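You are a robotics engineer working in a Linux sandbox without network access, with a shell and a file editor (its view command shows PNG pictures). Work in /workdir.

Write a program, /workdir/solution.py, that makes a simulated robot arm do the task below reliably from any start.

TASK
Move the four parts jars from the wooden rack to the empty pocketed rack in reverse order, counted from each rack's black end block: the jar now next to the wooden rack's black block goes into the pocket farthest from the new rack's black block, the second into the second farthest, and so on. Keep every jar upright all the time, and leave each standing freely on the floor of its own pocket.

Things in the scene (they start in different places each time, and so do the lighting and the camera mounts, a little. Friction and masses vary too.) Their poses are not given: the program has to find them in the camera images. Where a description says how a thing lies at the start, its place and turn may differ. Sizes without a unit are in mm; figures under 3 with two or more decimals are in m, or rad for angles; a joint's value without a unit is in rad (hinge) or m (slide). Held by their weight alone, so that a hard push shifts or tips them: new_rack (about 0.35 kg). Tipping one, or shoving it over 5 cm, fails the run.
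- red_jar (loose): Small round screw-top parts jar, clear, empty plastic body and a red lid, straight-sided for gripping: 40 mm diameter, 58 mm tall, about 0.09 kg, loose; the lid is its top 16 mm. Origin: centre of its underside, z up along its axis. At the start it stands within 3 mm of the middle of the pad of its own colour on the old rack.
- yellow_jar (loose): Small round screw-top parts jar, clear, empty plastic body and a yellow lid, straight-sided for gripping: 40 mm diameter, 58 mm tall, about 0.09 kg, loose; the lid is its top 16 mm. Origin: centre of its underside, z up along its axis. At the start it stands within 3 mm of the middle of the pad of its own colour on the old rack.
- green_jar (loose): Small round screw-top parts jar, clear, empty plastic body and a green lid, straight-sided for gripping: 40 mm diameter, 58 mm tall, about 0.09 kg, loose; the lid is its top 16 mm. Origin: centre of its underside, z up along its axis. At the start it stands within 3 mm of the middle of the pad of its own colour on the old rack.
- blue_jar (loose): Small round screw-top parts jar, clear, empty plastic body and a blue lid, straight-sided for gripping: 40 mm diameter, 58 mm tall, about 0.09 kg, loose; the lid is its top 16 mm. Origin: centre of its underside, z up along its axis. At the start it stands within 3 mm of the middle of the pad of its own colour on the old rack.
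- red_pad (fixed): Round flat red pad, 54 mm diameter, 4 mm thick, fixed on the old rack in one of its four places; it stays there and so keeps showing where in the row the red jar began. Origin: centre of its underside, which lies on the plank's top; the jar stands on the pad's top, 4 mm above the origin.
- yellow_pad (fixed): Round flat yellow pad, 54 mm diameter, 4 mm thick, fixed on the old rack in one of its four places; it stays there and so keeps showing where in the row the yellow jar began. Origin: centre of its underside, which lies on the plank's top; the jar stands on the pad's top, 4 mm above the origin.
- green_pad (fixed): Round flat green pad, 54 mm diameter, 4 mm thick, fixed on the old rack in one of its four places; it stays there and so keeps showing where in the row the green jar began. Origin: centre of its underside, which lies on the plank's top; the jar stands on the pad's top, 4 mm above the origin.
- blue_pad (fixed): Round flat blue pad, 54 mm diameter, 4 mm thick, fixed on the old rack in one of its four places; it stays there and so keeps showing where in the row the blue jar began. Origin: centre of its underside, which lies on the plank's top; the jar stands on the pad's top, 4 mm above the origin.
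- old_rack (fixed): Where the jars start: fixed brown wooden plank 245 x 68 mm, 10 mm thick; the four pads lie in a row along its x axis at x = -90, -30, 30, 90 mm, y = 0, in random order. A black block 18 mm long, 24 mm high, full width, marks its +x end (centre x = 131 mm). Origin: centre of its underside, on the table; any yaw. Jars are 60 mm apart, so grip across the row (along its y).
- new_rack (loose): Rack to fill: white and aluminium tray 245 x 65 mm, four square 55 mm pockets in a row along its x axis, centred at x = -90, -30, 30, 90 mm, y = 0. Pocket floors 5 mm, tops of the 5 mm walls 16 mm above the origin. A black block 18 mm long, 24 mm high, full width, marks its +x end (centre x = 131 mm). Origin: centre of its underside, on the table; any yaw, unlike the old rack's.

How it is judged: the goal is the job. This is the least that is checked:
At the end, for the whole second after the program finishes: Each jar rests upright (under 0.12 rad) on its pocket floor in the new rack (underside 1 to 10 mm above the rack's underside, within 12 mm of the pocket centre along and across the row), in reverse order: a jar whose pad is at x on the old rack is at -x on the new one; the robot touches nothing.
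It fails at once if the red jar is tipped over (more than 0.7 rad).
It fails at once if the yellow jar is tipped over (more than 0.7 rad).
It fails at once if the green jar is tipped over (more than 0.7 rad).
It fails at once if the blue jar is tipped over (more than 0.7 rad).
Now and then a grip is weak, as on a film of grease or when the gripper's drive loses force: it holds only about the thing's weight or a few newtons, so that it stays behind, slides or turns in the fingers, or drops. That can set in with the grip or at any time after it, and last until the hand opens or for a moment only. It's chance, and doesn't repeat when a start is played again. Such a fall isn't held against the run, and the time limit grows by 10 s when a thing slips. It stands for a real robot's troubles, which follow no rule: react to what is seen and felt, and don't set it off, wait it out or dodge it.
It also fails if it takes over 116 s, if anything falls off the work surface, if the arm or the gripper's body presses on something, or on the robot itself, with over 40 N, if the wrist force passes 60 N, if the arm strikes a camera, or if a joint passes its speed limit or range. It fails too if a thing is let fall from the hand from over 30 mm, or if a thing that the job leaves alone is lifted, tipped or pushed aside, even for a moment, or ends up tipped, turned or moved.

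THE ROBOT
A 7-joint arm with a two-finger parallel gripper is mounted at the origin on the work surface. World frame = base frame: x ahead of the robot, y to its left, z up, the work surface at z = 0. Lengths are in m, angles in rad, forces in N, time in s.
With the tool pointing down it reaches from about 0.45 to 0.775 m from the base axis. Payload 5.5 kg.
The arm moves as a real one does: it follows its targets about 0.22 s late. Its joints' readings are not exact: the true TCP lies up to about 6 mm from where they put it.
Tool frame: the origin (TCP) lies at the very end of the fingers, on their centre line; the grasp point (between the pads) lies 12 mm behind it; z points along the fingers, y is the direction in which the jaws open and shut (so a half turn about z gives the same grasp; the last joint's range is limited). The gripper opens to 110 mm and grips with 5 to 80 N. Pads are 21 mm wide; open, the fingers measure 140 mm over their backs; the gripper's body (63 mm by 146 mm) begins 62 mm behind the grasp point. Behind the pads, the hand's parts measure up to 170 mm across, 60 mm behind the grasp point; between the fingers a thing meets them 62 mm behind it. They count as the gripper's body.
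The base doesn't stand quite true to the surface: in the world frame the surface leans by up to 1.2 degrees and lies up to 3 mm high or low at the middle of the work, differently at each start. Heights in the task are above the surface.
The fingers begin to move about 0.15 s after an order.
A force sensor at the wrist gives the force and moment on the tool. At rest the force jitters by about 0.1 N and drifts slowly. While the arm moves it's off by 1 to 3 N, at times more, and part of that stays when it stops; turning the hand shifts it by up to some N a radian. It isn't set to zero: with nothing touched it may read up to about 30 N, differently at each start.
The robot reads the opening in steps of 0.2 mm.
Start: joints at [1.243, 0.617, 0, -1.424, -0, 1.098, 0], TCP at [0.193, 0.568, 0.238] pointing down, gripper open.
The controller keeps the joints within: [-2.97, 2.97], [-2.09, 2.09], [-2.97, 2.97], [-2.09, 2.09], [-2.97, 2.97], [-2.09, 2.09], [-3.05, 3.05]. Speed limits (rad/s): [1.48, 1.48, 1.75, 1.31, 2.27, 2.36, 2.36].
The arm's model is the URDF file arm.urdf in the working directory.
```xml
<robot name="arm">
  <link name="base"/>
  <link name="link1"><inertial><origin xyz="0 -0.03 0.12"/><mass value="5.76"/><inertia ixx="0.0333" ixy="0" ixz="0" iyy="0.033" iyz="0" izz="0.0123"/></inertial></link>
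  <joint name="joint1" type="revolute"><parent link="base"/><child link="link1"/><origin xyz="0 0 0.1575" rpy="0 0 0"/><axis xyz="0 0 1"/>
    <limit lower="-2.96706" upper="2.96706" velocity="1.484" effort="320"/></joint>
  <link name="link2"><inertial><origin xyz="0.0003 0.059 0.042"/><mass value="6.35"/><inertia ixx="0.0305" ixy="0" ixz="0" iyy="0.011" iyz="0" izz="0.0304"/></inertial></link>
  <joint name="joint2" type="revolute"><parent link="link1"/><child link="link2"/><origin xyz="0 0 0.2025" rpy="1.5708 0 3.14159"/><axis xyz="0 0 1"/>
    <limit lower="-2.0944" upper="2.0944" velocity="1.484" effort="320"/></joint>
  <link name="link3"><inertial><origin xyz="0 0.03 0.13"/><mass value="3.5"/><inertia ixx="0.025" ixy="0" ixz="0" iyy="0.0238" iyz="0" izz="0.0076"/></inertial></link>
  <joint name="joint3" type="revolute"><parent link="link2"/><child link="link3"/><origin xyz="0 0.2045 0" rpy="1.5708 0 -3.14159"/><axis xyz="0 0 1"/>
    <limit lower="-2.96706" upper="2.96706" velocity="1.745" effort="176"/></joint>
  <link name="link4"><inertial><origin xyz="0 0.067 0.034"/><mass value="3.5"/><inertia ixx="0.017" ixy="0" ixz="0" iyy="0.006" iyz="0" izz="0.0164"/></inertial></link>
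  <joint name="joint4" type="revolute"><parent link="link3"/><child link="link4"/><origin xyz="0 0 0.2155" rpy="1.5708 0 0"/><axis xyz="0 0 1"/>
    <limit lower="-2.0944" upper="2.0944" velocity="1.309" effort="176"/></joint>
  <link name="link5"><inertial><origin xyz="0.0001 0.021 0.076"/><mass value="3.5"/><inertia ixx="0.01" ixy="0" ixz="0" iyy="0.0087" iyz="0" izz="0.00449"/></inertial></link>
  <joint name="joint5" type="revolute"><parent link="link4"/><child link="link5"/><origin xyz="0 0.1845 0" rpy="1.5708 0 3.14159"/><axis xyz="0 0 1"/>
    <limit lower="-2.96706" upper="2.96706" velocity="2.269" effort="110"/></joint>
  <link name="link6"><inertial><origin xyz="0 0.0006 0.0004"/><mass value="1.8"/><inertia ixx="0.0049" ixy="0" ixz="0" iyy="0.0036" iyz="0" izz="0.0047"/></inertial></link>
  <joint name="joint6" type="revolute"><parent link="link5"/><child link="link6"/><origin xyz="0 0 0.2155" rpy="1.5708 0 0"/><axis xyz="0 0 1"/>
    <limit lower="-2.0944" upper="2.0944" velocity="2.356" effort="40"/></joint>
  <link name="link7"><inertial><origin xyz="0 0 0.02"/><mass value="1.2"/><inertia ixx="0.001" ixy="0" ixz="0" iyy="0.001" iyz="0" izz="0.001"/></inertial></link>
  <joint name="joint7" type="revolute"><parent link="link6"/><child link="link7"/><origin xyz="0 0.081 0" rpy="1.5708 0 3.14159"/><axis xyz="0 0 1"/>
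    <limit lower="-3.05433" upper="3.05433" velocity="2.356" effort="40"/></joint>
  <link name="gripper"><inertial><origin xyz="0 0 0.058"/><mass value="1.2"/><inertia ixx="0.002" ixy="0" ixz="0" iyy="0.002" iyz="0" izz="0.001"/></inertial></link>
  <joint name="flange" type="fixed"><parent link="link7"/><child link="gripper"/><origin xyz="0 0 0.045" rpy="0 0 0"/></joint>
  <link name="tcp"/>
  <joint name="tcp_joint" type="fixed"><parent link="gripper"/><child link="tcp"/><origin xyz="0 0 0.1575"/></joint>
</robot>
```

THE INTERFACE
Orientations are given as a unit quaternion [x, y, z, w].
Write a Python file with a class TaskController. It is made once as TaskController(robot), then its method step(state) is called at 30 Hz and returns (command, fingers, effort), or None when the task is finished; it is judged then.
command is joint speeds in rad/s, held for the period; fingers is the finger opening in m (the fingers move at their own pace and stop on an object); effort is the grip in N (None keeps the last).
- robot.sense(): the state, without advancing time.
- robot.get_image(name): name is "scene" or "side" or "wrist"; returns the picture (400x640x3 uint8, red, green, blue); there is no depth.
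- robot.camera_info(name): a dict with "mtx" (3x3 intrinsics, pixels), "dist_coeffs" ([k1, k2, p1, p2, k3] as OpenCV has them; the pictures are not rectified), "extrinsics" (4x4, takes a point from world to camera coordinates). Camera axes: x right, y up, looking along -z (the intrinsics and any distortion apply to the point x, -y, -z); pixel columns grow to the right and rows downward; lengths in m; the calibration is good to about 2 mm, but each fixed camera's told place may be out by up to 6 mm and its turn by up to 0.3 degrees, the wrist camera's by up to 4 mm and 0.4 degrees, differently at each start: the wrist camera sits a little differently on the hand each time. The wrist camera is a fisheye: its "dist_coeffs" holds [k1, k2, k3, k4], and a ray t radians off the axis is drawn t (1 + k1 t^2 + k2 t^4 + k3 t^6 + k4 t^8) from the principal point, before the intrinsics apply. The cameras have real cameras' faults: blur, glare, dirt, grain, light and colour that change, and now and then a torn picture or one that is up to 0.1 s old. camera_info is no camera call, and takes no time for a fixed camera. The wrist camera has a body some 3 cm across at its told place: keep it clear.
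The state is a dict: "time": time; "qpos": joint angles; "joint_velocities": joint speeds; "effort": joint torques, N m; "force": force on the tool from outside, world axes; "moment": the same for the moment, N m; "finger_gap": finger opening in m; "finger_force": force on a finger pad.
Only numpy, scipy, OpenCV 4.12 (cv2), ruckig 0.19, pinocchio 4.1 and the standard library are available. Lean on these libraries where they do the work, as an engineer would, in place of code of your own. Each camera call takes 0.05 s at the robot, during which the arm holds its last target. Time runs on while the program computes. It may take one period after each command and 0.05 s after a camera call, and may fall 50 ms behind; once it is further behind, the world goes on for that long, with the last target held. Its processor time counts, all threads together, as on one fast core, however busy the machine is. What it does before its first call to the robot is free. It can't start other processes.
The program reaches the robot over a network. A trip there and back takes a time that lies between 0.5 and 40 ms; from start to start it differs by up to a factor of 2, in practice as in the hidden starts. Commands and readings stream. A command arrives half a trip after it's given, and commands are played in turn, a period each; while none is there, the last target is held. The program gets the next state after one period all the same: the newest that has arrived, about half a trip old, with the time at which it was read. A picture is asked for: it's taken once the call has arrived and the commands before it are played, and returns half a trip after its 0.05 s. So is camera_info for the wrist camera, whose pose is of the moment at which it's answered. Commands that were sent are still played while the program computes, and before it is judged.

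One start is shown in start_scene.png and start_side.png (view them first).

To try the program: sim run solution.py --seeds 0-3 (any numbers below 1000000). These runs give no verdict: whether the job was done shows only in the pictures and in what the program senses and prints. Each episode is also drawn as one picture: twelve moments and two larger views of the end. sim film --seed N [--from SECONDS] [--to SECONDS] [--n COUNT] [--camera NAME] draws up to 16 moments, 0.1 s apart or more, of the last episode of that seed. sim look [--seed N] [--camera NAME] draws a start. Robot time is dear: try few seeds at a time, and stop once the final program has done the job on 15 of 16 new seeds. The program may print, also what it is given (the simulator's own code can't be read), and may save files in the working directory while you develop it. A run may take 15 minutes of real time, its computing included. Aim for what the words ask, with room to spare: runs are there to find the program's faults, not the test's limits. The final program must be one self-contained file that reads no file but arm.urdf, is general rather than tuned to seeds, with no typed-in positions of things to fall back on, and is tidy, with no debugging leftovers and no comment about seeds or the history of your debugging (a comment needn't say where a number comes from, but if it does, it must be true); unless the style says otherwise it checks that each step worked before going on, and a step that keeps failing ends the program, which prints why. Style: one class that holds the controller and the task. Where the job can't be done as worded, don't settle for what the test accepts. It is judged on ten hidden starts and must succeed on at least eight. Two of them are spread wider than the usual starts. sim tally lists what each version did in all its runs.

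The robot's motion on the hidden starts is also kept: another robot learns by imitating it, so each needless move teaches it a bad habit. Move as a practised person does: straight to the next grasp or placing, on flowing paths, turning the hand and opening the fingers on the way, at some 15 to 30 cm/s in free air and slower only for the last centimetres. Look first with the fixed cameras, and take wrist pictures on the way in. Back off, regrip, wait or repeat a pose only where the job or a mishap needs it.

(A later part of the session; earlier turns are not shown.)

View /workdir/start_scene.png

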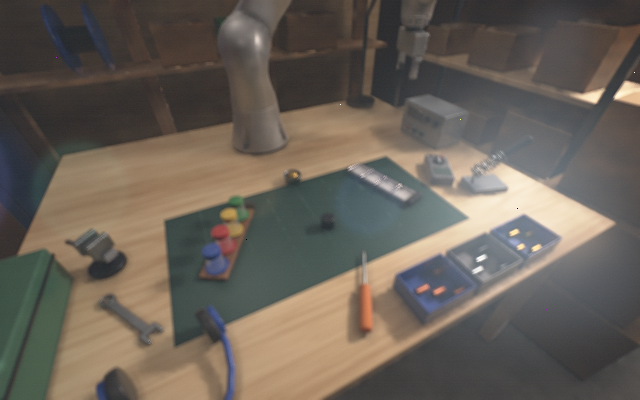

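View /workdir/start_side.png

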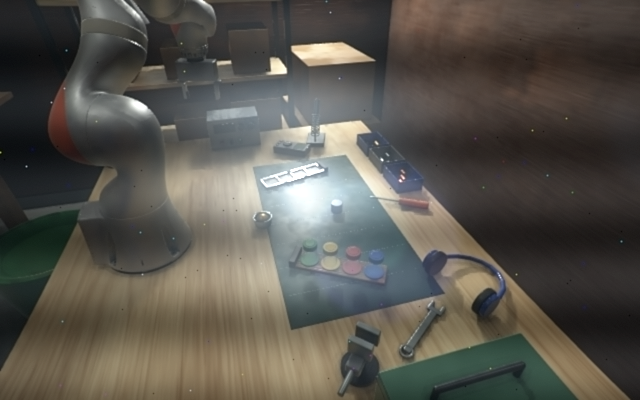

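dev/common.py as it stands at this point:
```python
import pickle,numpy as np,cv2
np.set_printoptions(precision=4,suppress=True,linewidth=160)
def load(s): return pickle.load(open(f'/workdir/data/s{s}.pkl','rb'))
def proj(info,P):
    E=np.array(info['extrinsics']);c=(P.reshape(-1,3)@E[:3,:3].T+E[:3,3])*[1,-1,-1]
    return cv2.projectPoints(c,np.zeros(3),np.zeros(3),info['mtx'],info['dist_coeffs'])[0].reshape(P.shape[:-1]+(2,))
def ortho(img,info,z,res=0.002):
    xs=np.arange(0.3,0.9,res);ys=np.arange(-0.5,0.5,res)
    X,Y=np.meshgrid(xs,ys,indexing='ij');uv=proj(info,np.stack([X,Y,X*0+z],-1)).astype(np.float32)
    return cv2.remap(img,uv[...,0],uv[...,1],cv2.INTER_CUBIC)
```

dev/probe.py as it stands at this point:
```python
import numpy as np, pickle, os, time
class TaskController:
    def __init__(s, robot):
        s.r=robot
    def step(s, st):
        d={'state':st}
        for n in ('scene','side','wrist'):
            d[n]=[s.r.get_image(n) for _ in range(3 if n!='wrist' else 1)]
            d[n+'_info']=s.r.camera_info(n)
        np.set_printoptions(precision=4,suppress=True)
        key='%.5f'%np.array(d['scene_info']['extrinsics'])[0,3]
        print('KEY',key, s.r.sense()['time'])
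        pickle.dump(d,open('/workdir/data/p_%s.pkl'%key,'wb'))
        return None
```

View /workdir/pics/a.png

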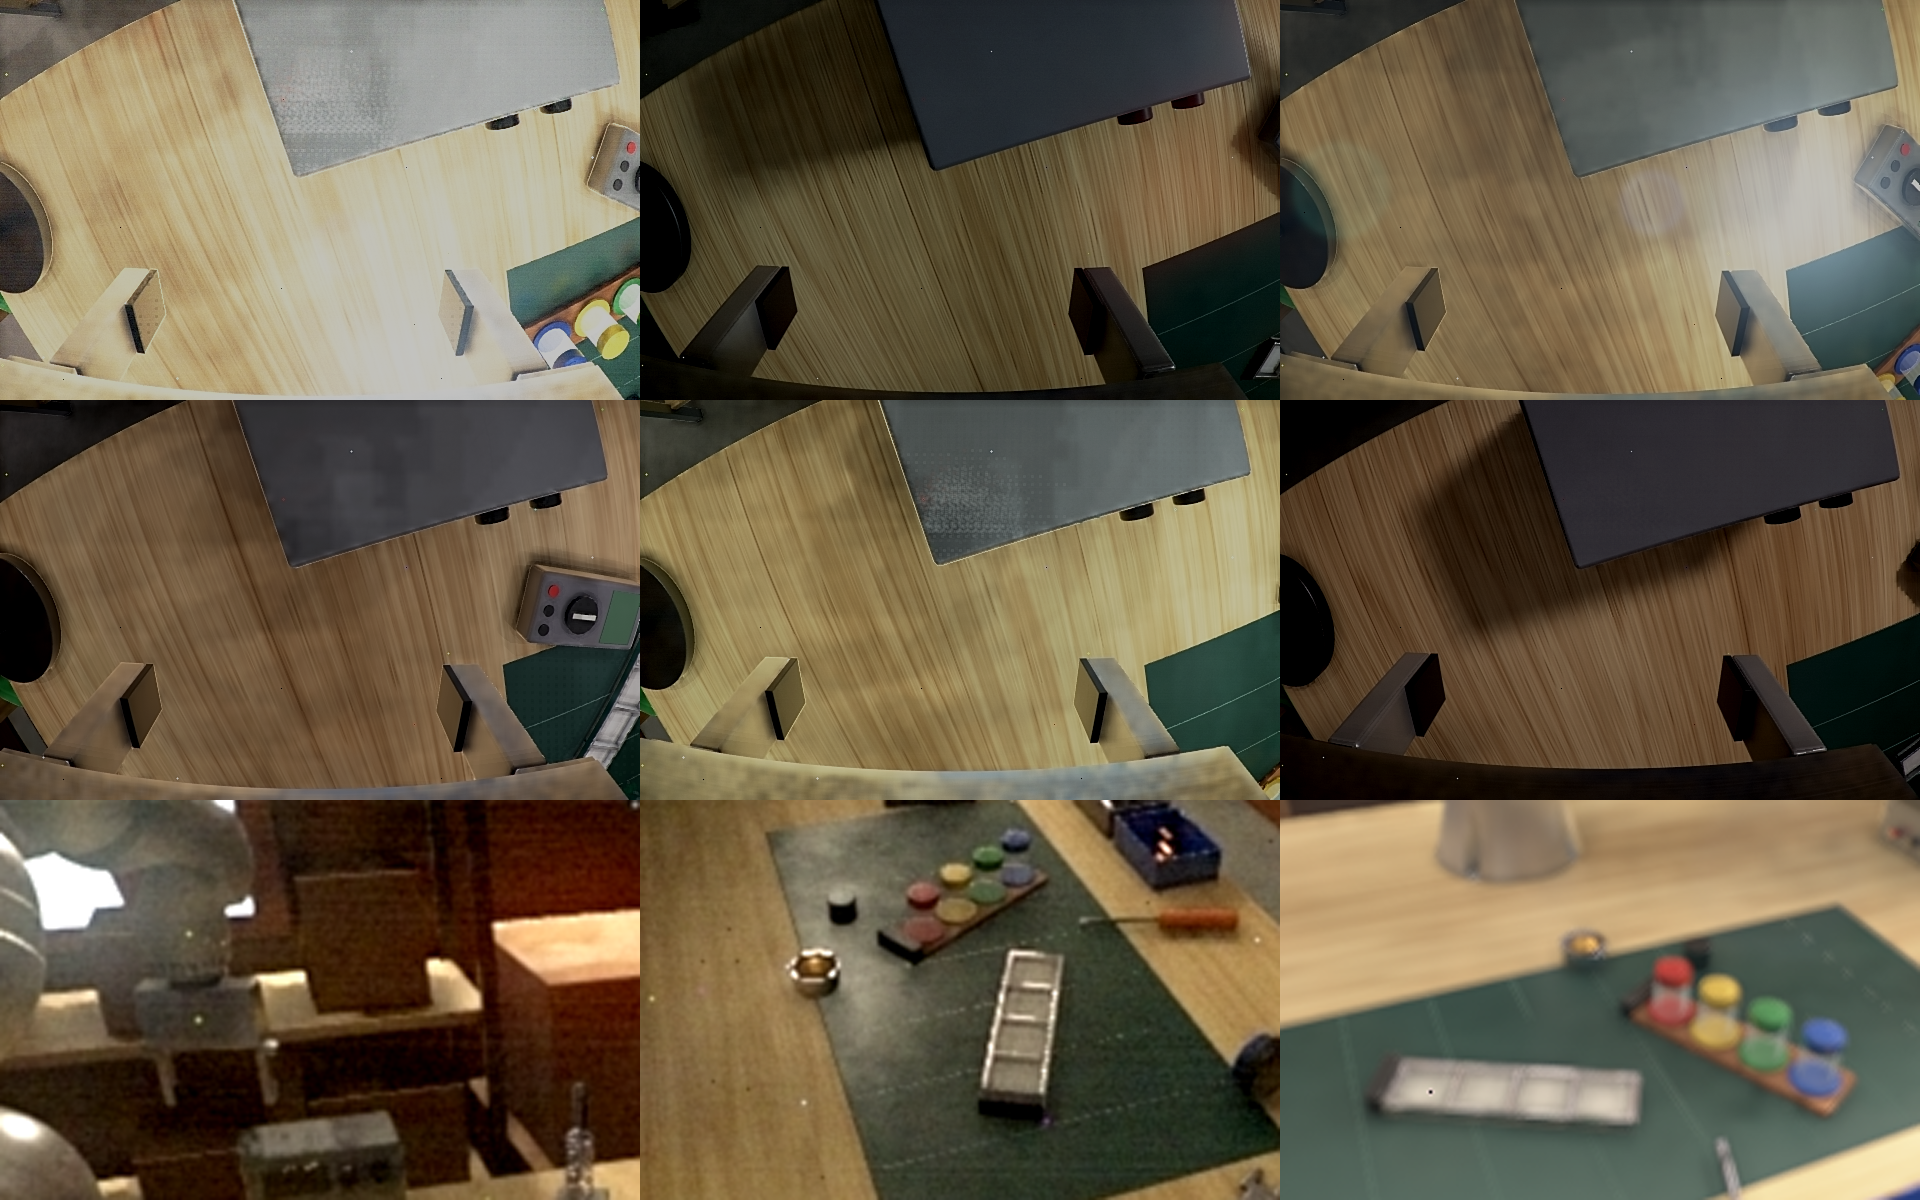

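```bash
cd /workdir/dev; cat > coarse.py <<'E'
from common import *
import itertools,time
cv2.setNumThreads(1)
SLOTS=np.array([-.09,-.03,.03,.09])
CELL=.004; N=250; C0=np.array([.55,0.])
HUES=np.radians([0,52,135,222])
def grid(z,cell=CELL):
    X,Y=np.meshgrid(np.arange(.16,.9,cell),np.arange(-.62,.62,cell),indexing='ij')
    return np.stack([X,Y,X*0+z],-1).astype(np.float32)
def pr(info,P):
    E=np.array(info['extrinsics'],np.float32);c=P@E[:3,:3].T+E[:3,3]
    x=-c[...,0]/c[...,2];y=c[...,1]/c[...,2];r=x*x+y*y;k=np.float32(info['dist_coeffs']);s=1+r*(k[0]+r*(k[1]+r*k[4]));K=np.float32(info['mtx'])
    return np.stack([K[0,0]*x*s+K[0,2],K[1,1]*y*s+K[1,2]],-1).astype(np.float32)
def samp(img,info,P):
    return cv2.remap(img,pr(info,P),None,cv2.INTER_LINEAR,borderMode=cv2.BORDER_REPLICATE)
def shift(m,d):
    return cv2.warpAffine(m,np.array([[1,0,-d[1]/CELL],[0,1,-d[0]/CELL]]).round(),m.shape[::-1],flags=cv2.INTER_NEAREST)
M=36
def sh(m,d):
    i,j=int(round(d[0]/CELL))+M,int(round(d[1]/CELL))+M
    return m[...,i:m.shape[-2]-2*M+i,j:m.shape[-1]-2*M+j]
def colours(img):
    r,g,b=cv2.split(img)
    u=r-(g+b)/2;v=(g-b)*.866
    n=cv2.blur((r+g+b)/3,(31,31))+30
    out=[]
    for h in HUES:
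        a=u*np.cos(h)+v*np.sin(h);c=-u*np.sin(h)+v*np.cos(h)
        out.append(((a-np.abs(c))/n).astype(np.float32))
    return cv2.merge(out)
def find_old(views):
    S=0
    for img,info,w in views:
        for z,wz in((.066,1),(.014,.7)):
            c=np.maximum(colours(cv2.blur(samp(img,info,grid(z)),(3,3))),0)
            c=cv2.blur(c,(5,5))
            c=c-cv2.morphologyEx(c,cv2.MORPH_OPEN,np.ones((19,19),np.uint8))
            S=S+w*wz*c
    S=np.sqrt(S.transpose(2,0,1)+1e-3).copy()
    best=[]
    for yaw in np.radians(np.arange(0,180,4)):
        ax=np.array([np.cos(yaw),np.sin(yaw)])
        T=[sh(S,ax*x) for x in SLOTS]
        for p in itertools.permutations(range(4)):
            s=T[0][p[0]]+T[1][p[1]]+T[2][p[2]]+T[3][p[3]]
            k=s.argmax();best.append((s.flat[k],k,yaw,p))
    sc,k,yaw,p=max(best)
    G=grid(0)[M:-M,M:-M].reshape(-1,3)
    sec=max(b[0] for b in best if b[3]!=p and b[3]!=p[::-1])
    return np.r_[G[k,:2],yaw],p,sc,sec
def find_new(views,old):
    G=grid(0)[M:-M,M:-M].reshape(-1,3)
    F=[]
    for img,info,w in views:
        o=samp(img,info,grid(.012,CELL/2))
        g=np.log(cv2.GaussianBlur(o.min(2),(0,0),1.)+25)
        F.append((cv2.resize(g,None,fx=.5,fy=.5,interpolation=cv2.INTER_NEAREST),w))
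    F=[(cv2.blur(g,(9,9)),cv2.blur(g,(3,3)),w) for g,w in F]
    allS=[]
    yaws=np.radians(np.arange(0,180,3))
    for yaw in yaws:
        ax=np.array([np.cos(yaw),np.sin(yaw)]);ay=np.array([-ax[1],ax[0]])
        s=0
        for a,b,w in F:
            pairs=[(ax*x+ay*y*.024,ax*x+ay*y*.042) for x in np.linspace(-.105,.105,8) for y in(-1,1)]
            pairs+=[(ax*x*.108+ay*y,ax*x*.132+ay*y) for x in(-1,1) for y in(-.016,0,.016)]
            for i,o in pairs:
                s=s+w*np.clip(sh(b,i)-sh(b,o),-.3,.3)
        allS.append(s.ravel())
    A=np.array(allS);A[:,np.linalg.norm(G[:,:2]-old[:2],axis=1)<.1]=-9
    y,k=np.unravel_index(A.argmax(),A.shape)
    sec=A[:,np.linalg.norm(G[:,:2]-G[k,:2],axis=1)>.16].max()
    return np.r_[G[k,:2],yaws[y]],A.max(),sec
def tow(p,L):
    c,s=np.cos(p[2]),np.sin(p[2]);L=np.array(L,float)
    return L@np.array([[c,s,0],[-s,c,0],[0,0,1]])+[p[0],p[1],0]
def block(views,p):
    r=[]
    for img,info,w in views:
        v=[]
        for sg in(1,-1):
            L=np.array([[[sg*x,y,.018] for y in np.linspace(-.022,.022,9)] for x in np.linspace(.121,.143,8)])
            v.append(np.log(samp(img,info,tow(p,L).astype(np.float32)).max(2).mean(1).min()+10))
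        r.append(v[1]-v[0])
    return np.array(r)
def getviews(d): return [(np.mean(d[n][:2],0).astype(np.float32),d[n+'_info'],w) for n,w in(('scene',1),('side',.6))]
if __name__=='__main__':
  T=[]
  for s in range(30):
    d=load(s);V=getviews(d)
    t=time.time();o,p,sc,sec=find_old(V);t1=time.time();n,s2,sec2=find_new(V,o);t2=time.time()
    bo,bn=block(V,o),block(V,n)
    print(s,o,p,'%.2f %.2f'%(sc,sec),bo,'|',n,'%.2f %.2f'%(s2,sec2),bn,'%.2f %.2f'%(t1-t,t2-t1))
    im=ortho(d['scene'][0],d['scene_info'],.012)
    for q,b in((o,bo),(n,bn)):
        px=lambda P:np.int32(np.c_[(P[:,1]+.5)/.002,(P[:,0]-.3)/.002].round())
        cv2.polylines(im,[px(tow(q,[[.1225,.033,0],[.1225,-.033,0],[-.1225,-.033,0],[-.1225,.033,0]]))],True,(255,0,255))
        cv2.circle(im,tuple(px(tow(q,[[.155*np.sign(b.sum()),0,0]]))[0].tolist()),3,(0,255,255),-1)
    cv2.putText(im,str(s)+' '+''.join('RYGB'[i] for i in p),(5,20),0,.7,(255,255,255),2);T.append(im)
  T+=[T[0]*0]*2
  cv2.imwrite('../pics/a.png',np.vstack([np.hstack(T[i:i+4]) for i in range(0,32,4)])[...,::-1])
E
python coarse.py
```

View /workdir/pics/a.png

```text
0 [0.48   0.3    0.0698] (3, 1, 2, 0) 3.75 3.00 [0.0318 0.0563] | [ 0.468  -0.156   1.4661] 10.43 4.68 [ 0.082  -0.3497] 0.10 0.25
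1 [ 0.616  -0.108   2.7925] (1, 0, 3, 2) 4.78 3.92 [-0.1311  0.9768] | [0.624  0.112  2.5133] 10.34 4.97 [-0.0655 -0.2463] 0.10 0.24
2 [0.56   0.196  0.5585] (1, 3, 0, 2) 4.06 3.59 [-0.396  -1.8393] | [ 0.6    -0.172   0.3142] 10.56 5.10 [-0.1079 -1.2249] 0.08 0.23
3 [ 0.548  -0.092   0.4887] (0, 3, 1, 2) 4.32 3.77 [0.4261 0.5792] | [0.524  0.276  0.9948] 10.45 4.50 [-0.5976 -0.2657] 0.12 0.25
4 [0.576  0.096  0.4887] (0, 1, 2, 3) 4.08 3.18 [-0.2897 -1.7114] | [ 0.556  -0.148   1.0996] 9.00 5.19 [-0.1766 -1.8394] 0.08 0.22
5 [ 0.596  -0.28    1.8151] (0, 1, 3, 2) 3.73 3.25 [-0.3808 -0.7347] | [0.632  0.188  0.2618] 8.67 5.07 [-0.642  -1.7438] 0.10 0.25
6 [0.564  0.288  2.3736] (2, 3, 1, 0) 2.92 2.45 [-0.9752 -1.7502] | [ 0.652  -0.068   2.0944] 9.50 5.17 [-0.2543 -0.599 ] 0.12 0.25
7 [ 0.484  -0.092   1.3963] (2, 0, 3, 1) 4.15 3.50 [-0.13   -1.5222] | [0.46  0.312 2.042] 8.20 4.89 [0.1455 0.1414] 0.10 0.22
8 [0.496  0.156  1.8151] (0, 1, 2, 3) 4.12 3.22 [ 0.0175 -0.6492] | [ 0.596  -0.16    2.3562] 10.56 4.94 [-0.0645 -0.4084] 0.11 0.24
9 [ 0.528  -0.288   1.7453] (0, 2, 3, 1) 3.98 3.50 [0.6501 0.0656] | [0.668 0.216 2.618] 7.93 5.92 [0.8581 0.2476] 0.09 0.23
10 [0.592  0.124  0.9076] (2, 0, 1, 3) 3.82 3.45 [-0.132   0.0558] | [ 0.5    -0.22    2.1468] 10.02 4.74 [ 0.1327 -0.7077] 0.09 0.25
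11 [0.576  0.188  0.2094] (1, 2, 0, 3) 4.18 3.29 [-0.2922 -0.8533] | [ 0.528  -0.152   0.7854] 8.74 4.96 [-0.2347 -0.9449] 0.10 0.21
12 [ 0.452 -0.296  1.117] (3, 2, 1, 0) 4.42 3.36 [-0.4225 -1.2199] | [0.62  0.204 0.733] 9.86 5.72 [-0.1935 -2.2662] 0.10 0.23
13 [ 0.612  -0.192   1.6755] (3, 2, 1, 0) 4.37 3.36 [-0.2401 -1.8583] | [0.66  0.196 0.   ] 8.76 5.30 [-0.8002 -0.9745] 0.11 0.23
14 [ 0.54  -0.176  2.234] (0, 2, 1, 3) 3.83 3.00 [-0.2574 -0.3562] | [0.568  0.164  1.3614] 8.94 5.01 [-0.1396 -0.201 ] 0.11 0.22
15 [0.608  0.1    0.2793] (1, 3, 0, 2) 4.74 4.35 [-0.3786 -0.9277] | [ 0.664  -0.092   2.1468] 10.40 5.14 [-0.6535 -0.1231] 0.10 0.24
16 [ 0.48   -0.148   2.1642] (0, 1, 3, 2) 4.21 3.60 [-0.0477 -0.8352] | [0.46   0.224  2.1991] 10.05 4.51 [ 0.0253 -0.1682] 0.09 0.21
17 [0.584  0.128  2.3038] (3, 2, 1, 0) 3.96 3.00 [-1.1552 -1.0577] | [ 0.512  -0.132   0.6807] 10.56 4.94 [0.0133 0.2098] 0.11 0.23
18 [ 0.504  -0.252   0.5585] (2, 3, 0, 1) 4.10 3.51 [-0.1219 -1.7205] | [0.432 0.1   0.576] 7.67 5.04 [0.929  0.4708] 0.10 0.23
19 [ 0.576  -0.084   0.4189] (2, 0, 1, 3) 4.43 3.88 [-0.182  -1.5547] | [0.612  0.248  0.2618] 10.26 4.99 [-0.271 -0.051] 0.11 0.26
20 [ 0.452  -0.284   0.1396] (2, 0, 1, 3) 4.13 3.52 [1.6011 1.3439] | [0.468  0.164  3.0369] 9.96 5.31 [-0.1493 -0.1815] 0.11 0.26
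21 [0.472  0.264  0.5585] (3, 1, 2, 0) 3.43 2.76 [-0.0416  0.1874] | [ 0.456  -0.248   0.6807] 8.97 4.51 [-0.1861 -0.2764] 0.11 0.25
22 [ 0.624  -0.228   0.9774] (3, 1, 0, 2) 4.55 4.08 [ 0.3315 -0.5772] | [0.532  0.1    2.1468] 10.03 6.35 [-0.6183  0.1731] 0.11 0.26
23 [0.516  0.26   0.7679] (1, 0, 2, 3) 4.17 3.31 [-0.4836 -1.8314] | [ 0.536  -0.128   1.3614] 10.01 5.76 [-0.3164 -1.9036] 0.11 0.22
24 [ 0.52  -0.248  0.   ] (2, 3, 1, 0) 4.16 3.74 [0.6803 0.8198] | [0.476  0.248  0.5236] 10.30 4.74 [0.2314 0.6319] 0.10 0.25
25 [0.468  0.264  2.3038] (3, 0, 1, 2) 3.90 3.44 [-0.545  -1.6517] | [ 0.488  -0.152   1.7802] 9.40 5.32 [-0.1644 -0.4202] 0.12 0.26
26 [0.52   0.24   1.3265] (1, 0, 3, 2) 4.00 3.46 [ 0.1404 -0.6022] | [ 0.496  -0.296   1.0472] 8.72 4.88 [-0.3232 -1.3354] 0.10 0.25
27 [ 0.608  -0.124   2.0246] (3, 2, 0, 1) 4.49 3.43 [-0.6779 -1.1764] | [0.588  0.26   1.2566] 10.39 4.69 [-0.362  -0.8613] 0.10 0.26
28 [0.576  0.112  0.2094] (0, 1, 3, 2) 4.45 3.91 [-0.0769 -0.3193] | [ 0.448  -0.2     2.8274] 10.27 4.53 [ 0.1705 -0.1824] 0.11 0.25
29 [0.536  0.244  1.6057] (2, 1, 0, 3) 3.03 2.67 [-0.2556 -0.7523] | [ 0.468  -0.236   2.3562] 7.95 3.95 [-0.1781 -0.5621] 0.09 0.20
```

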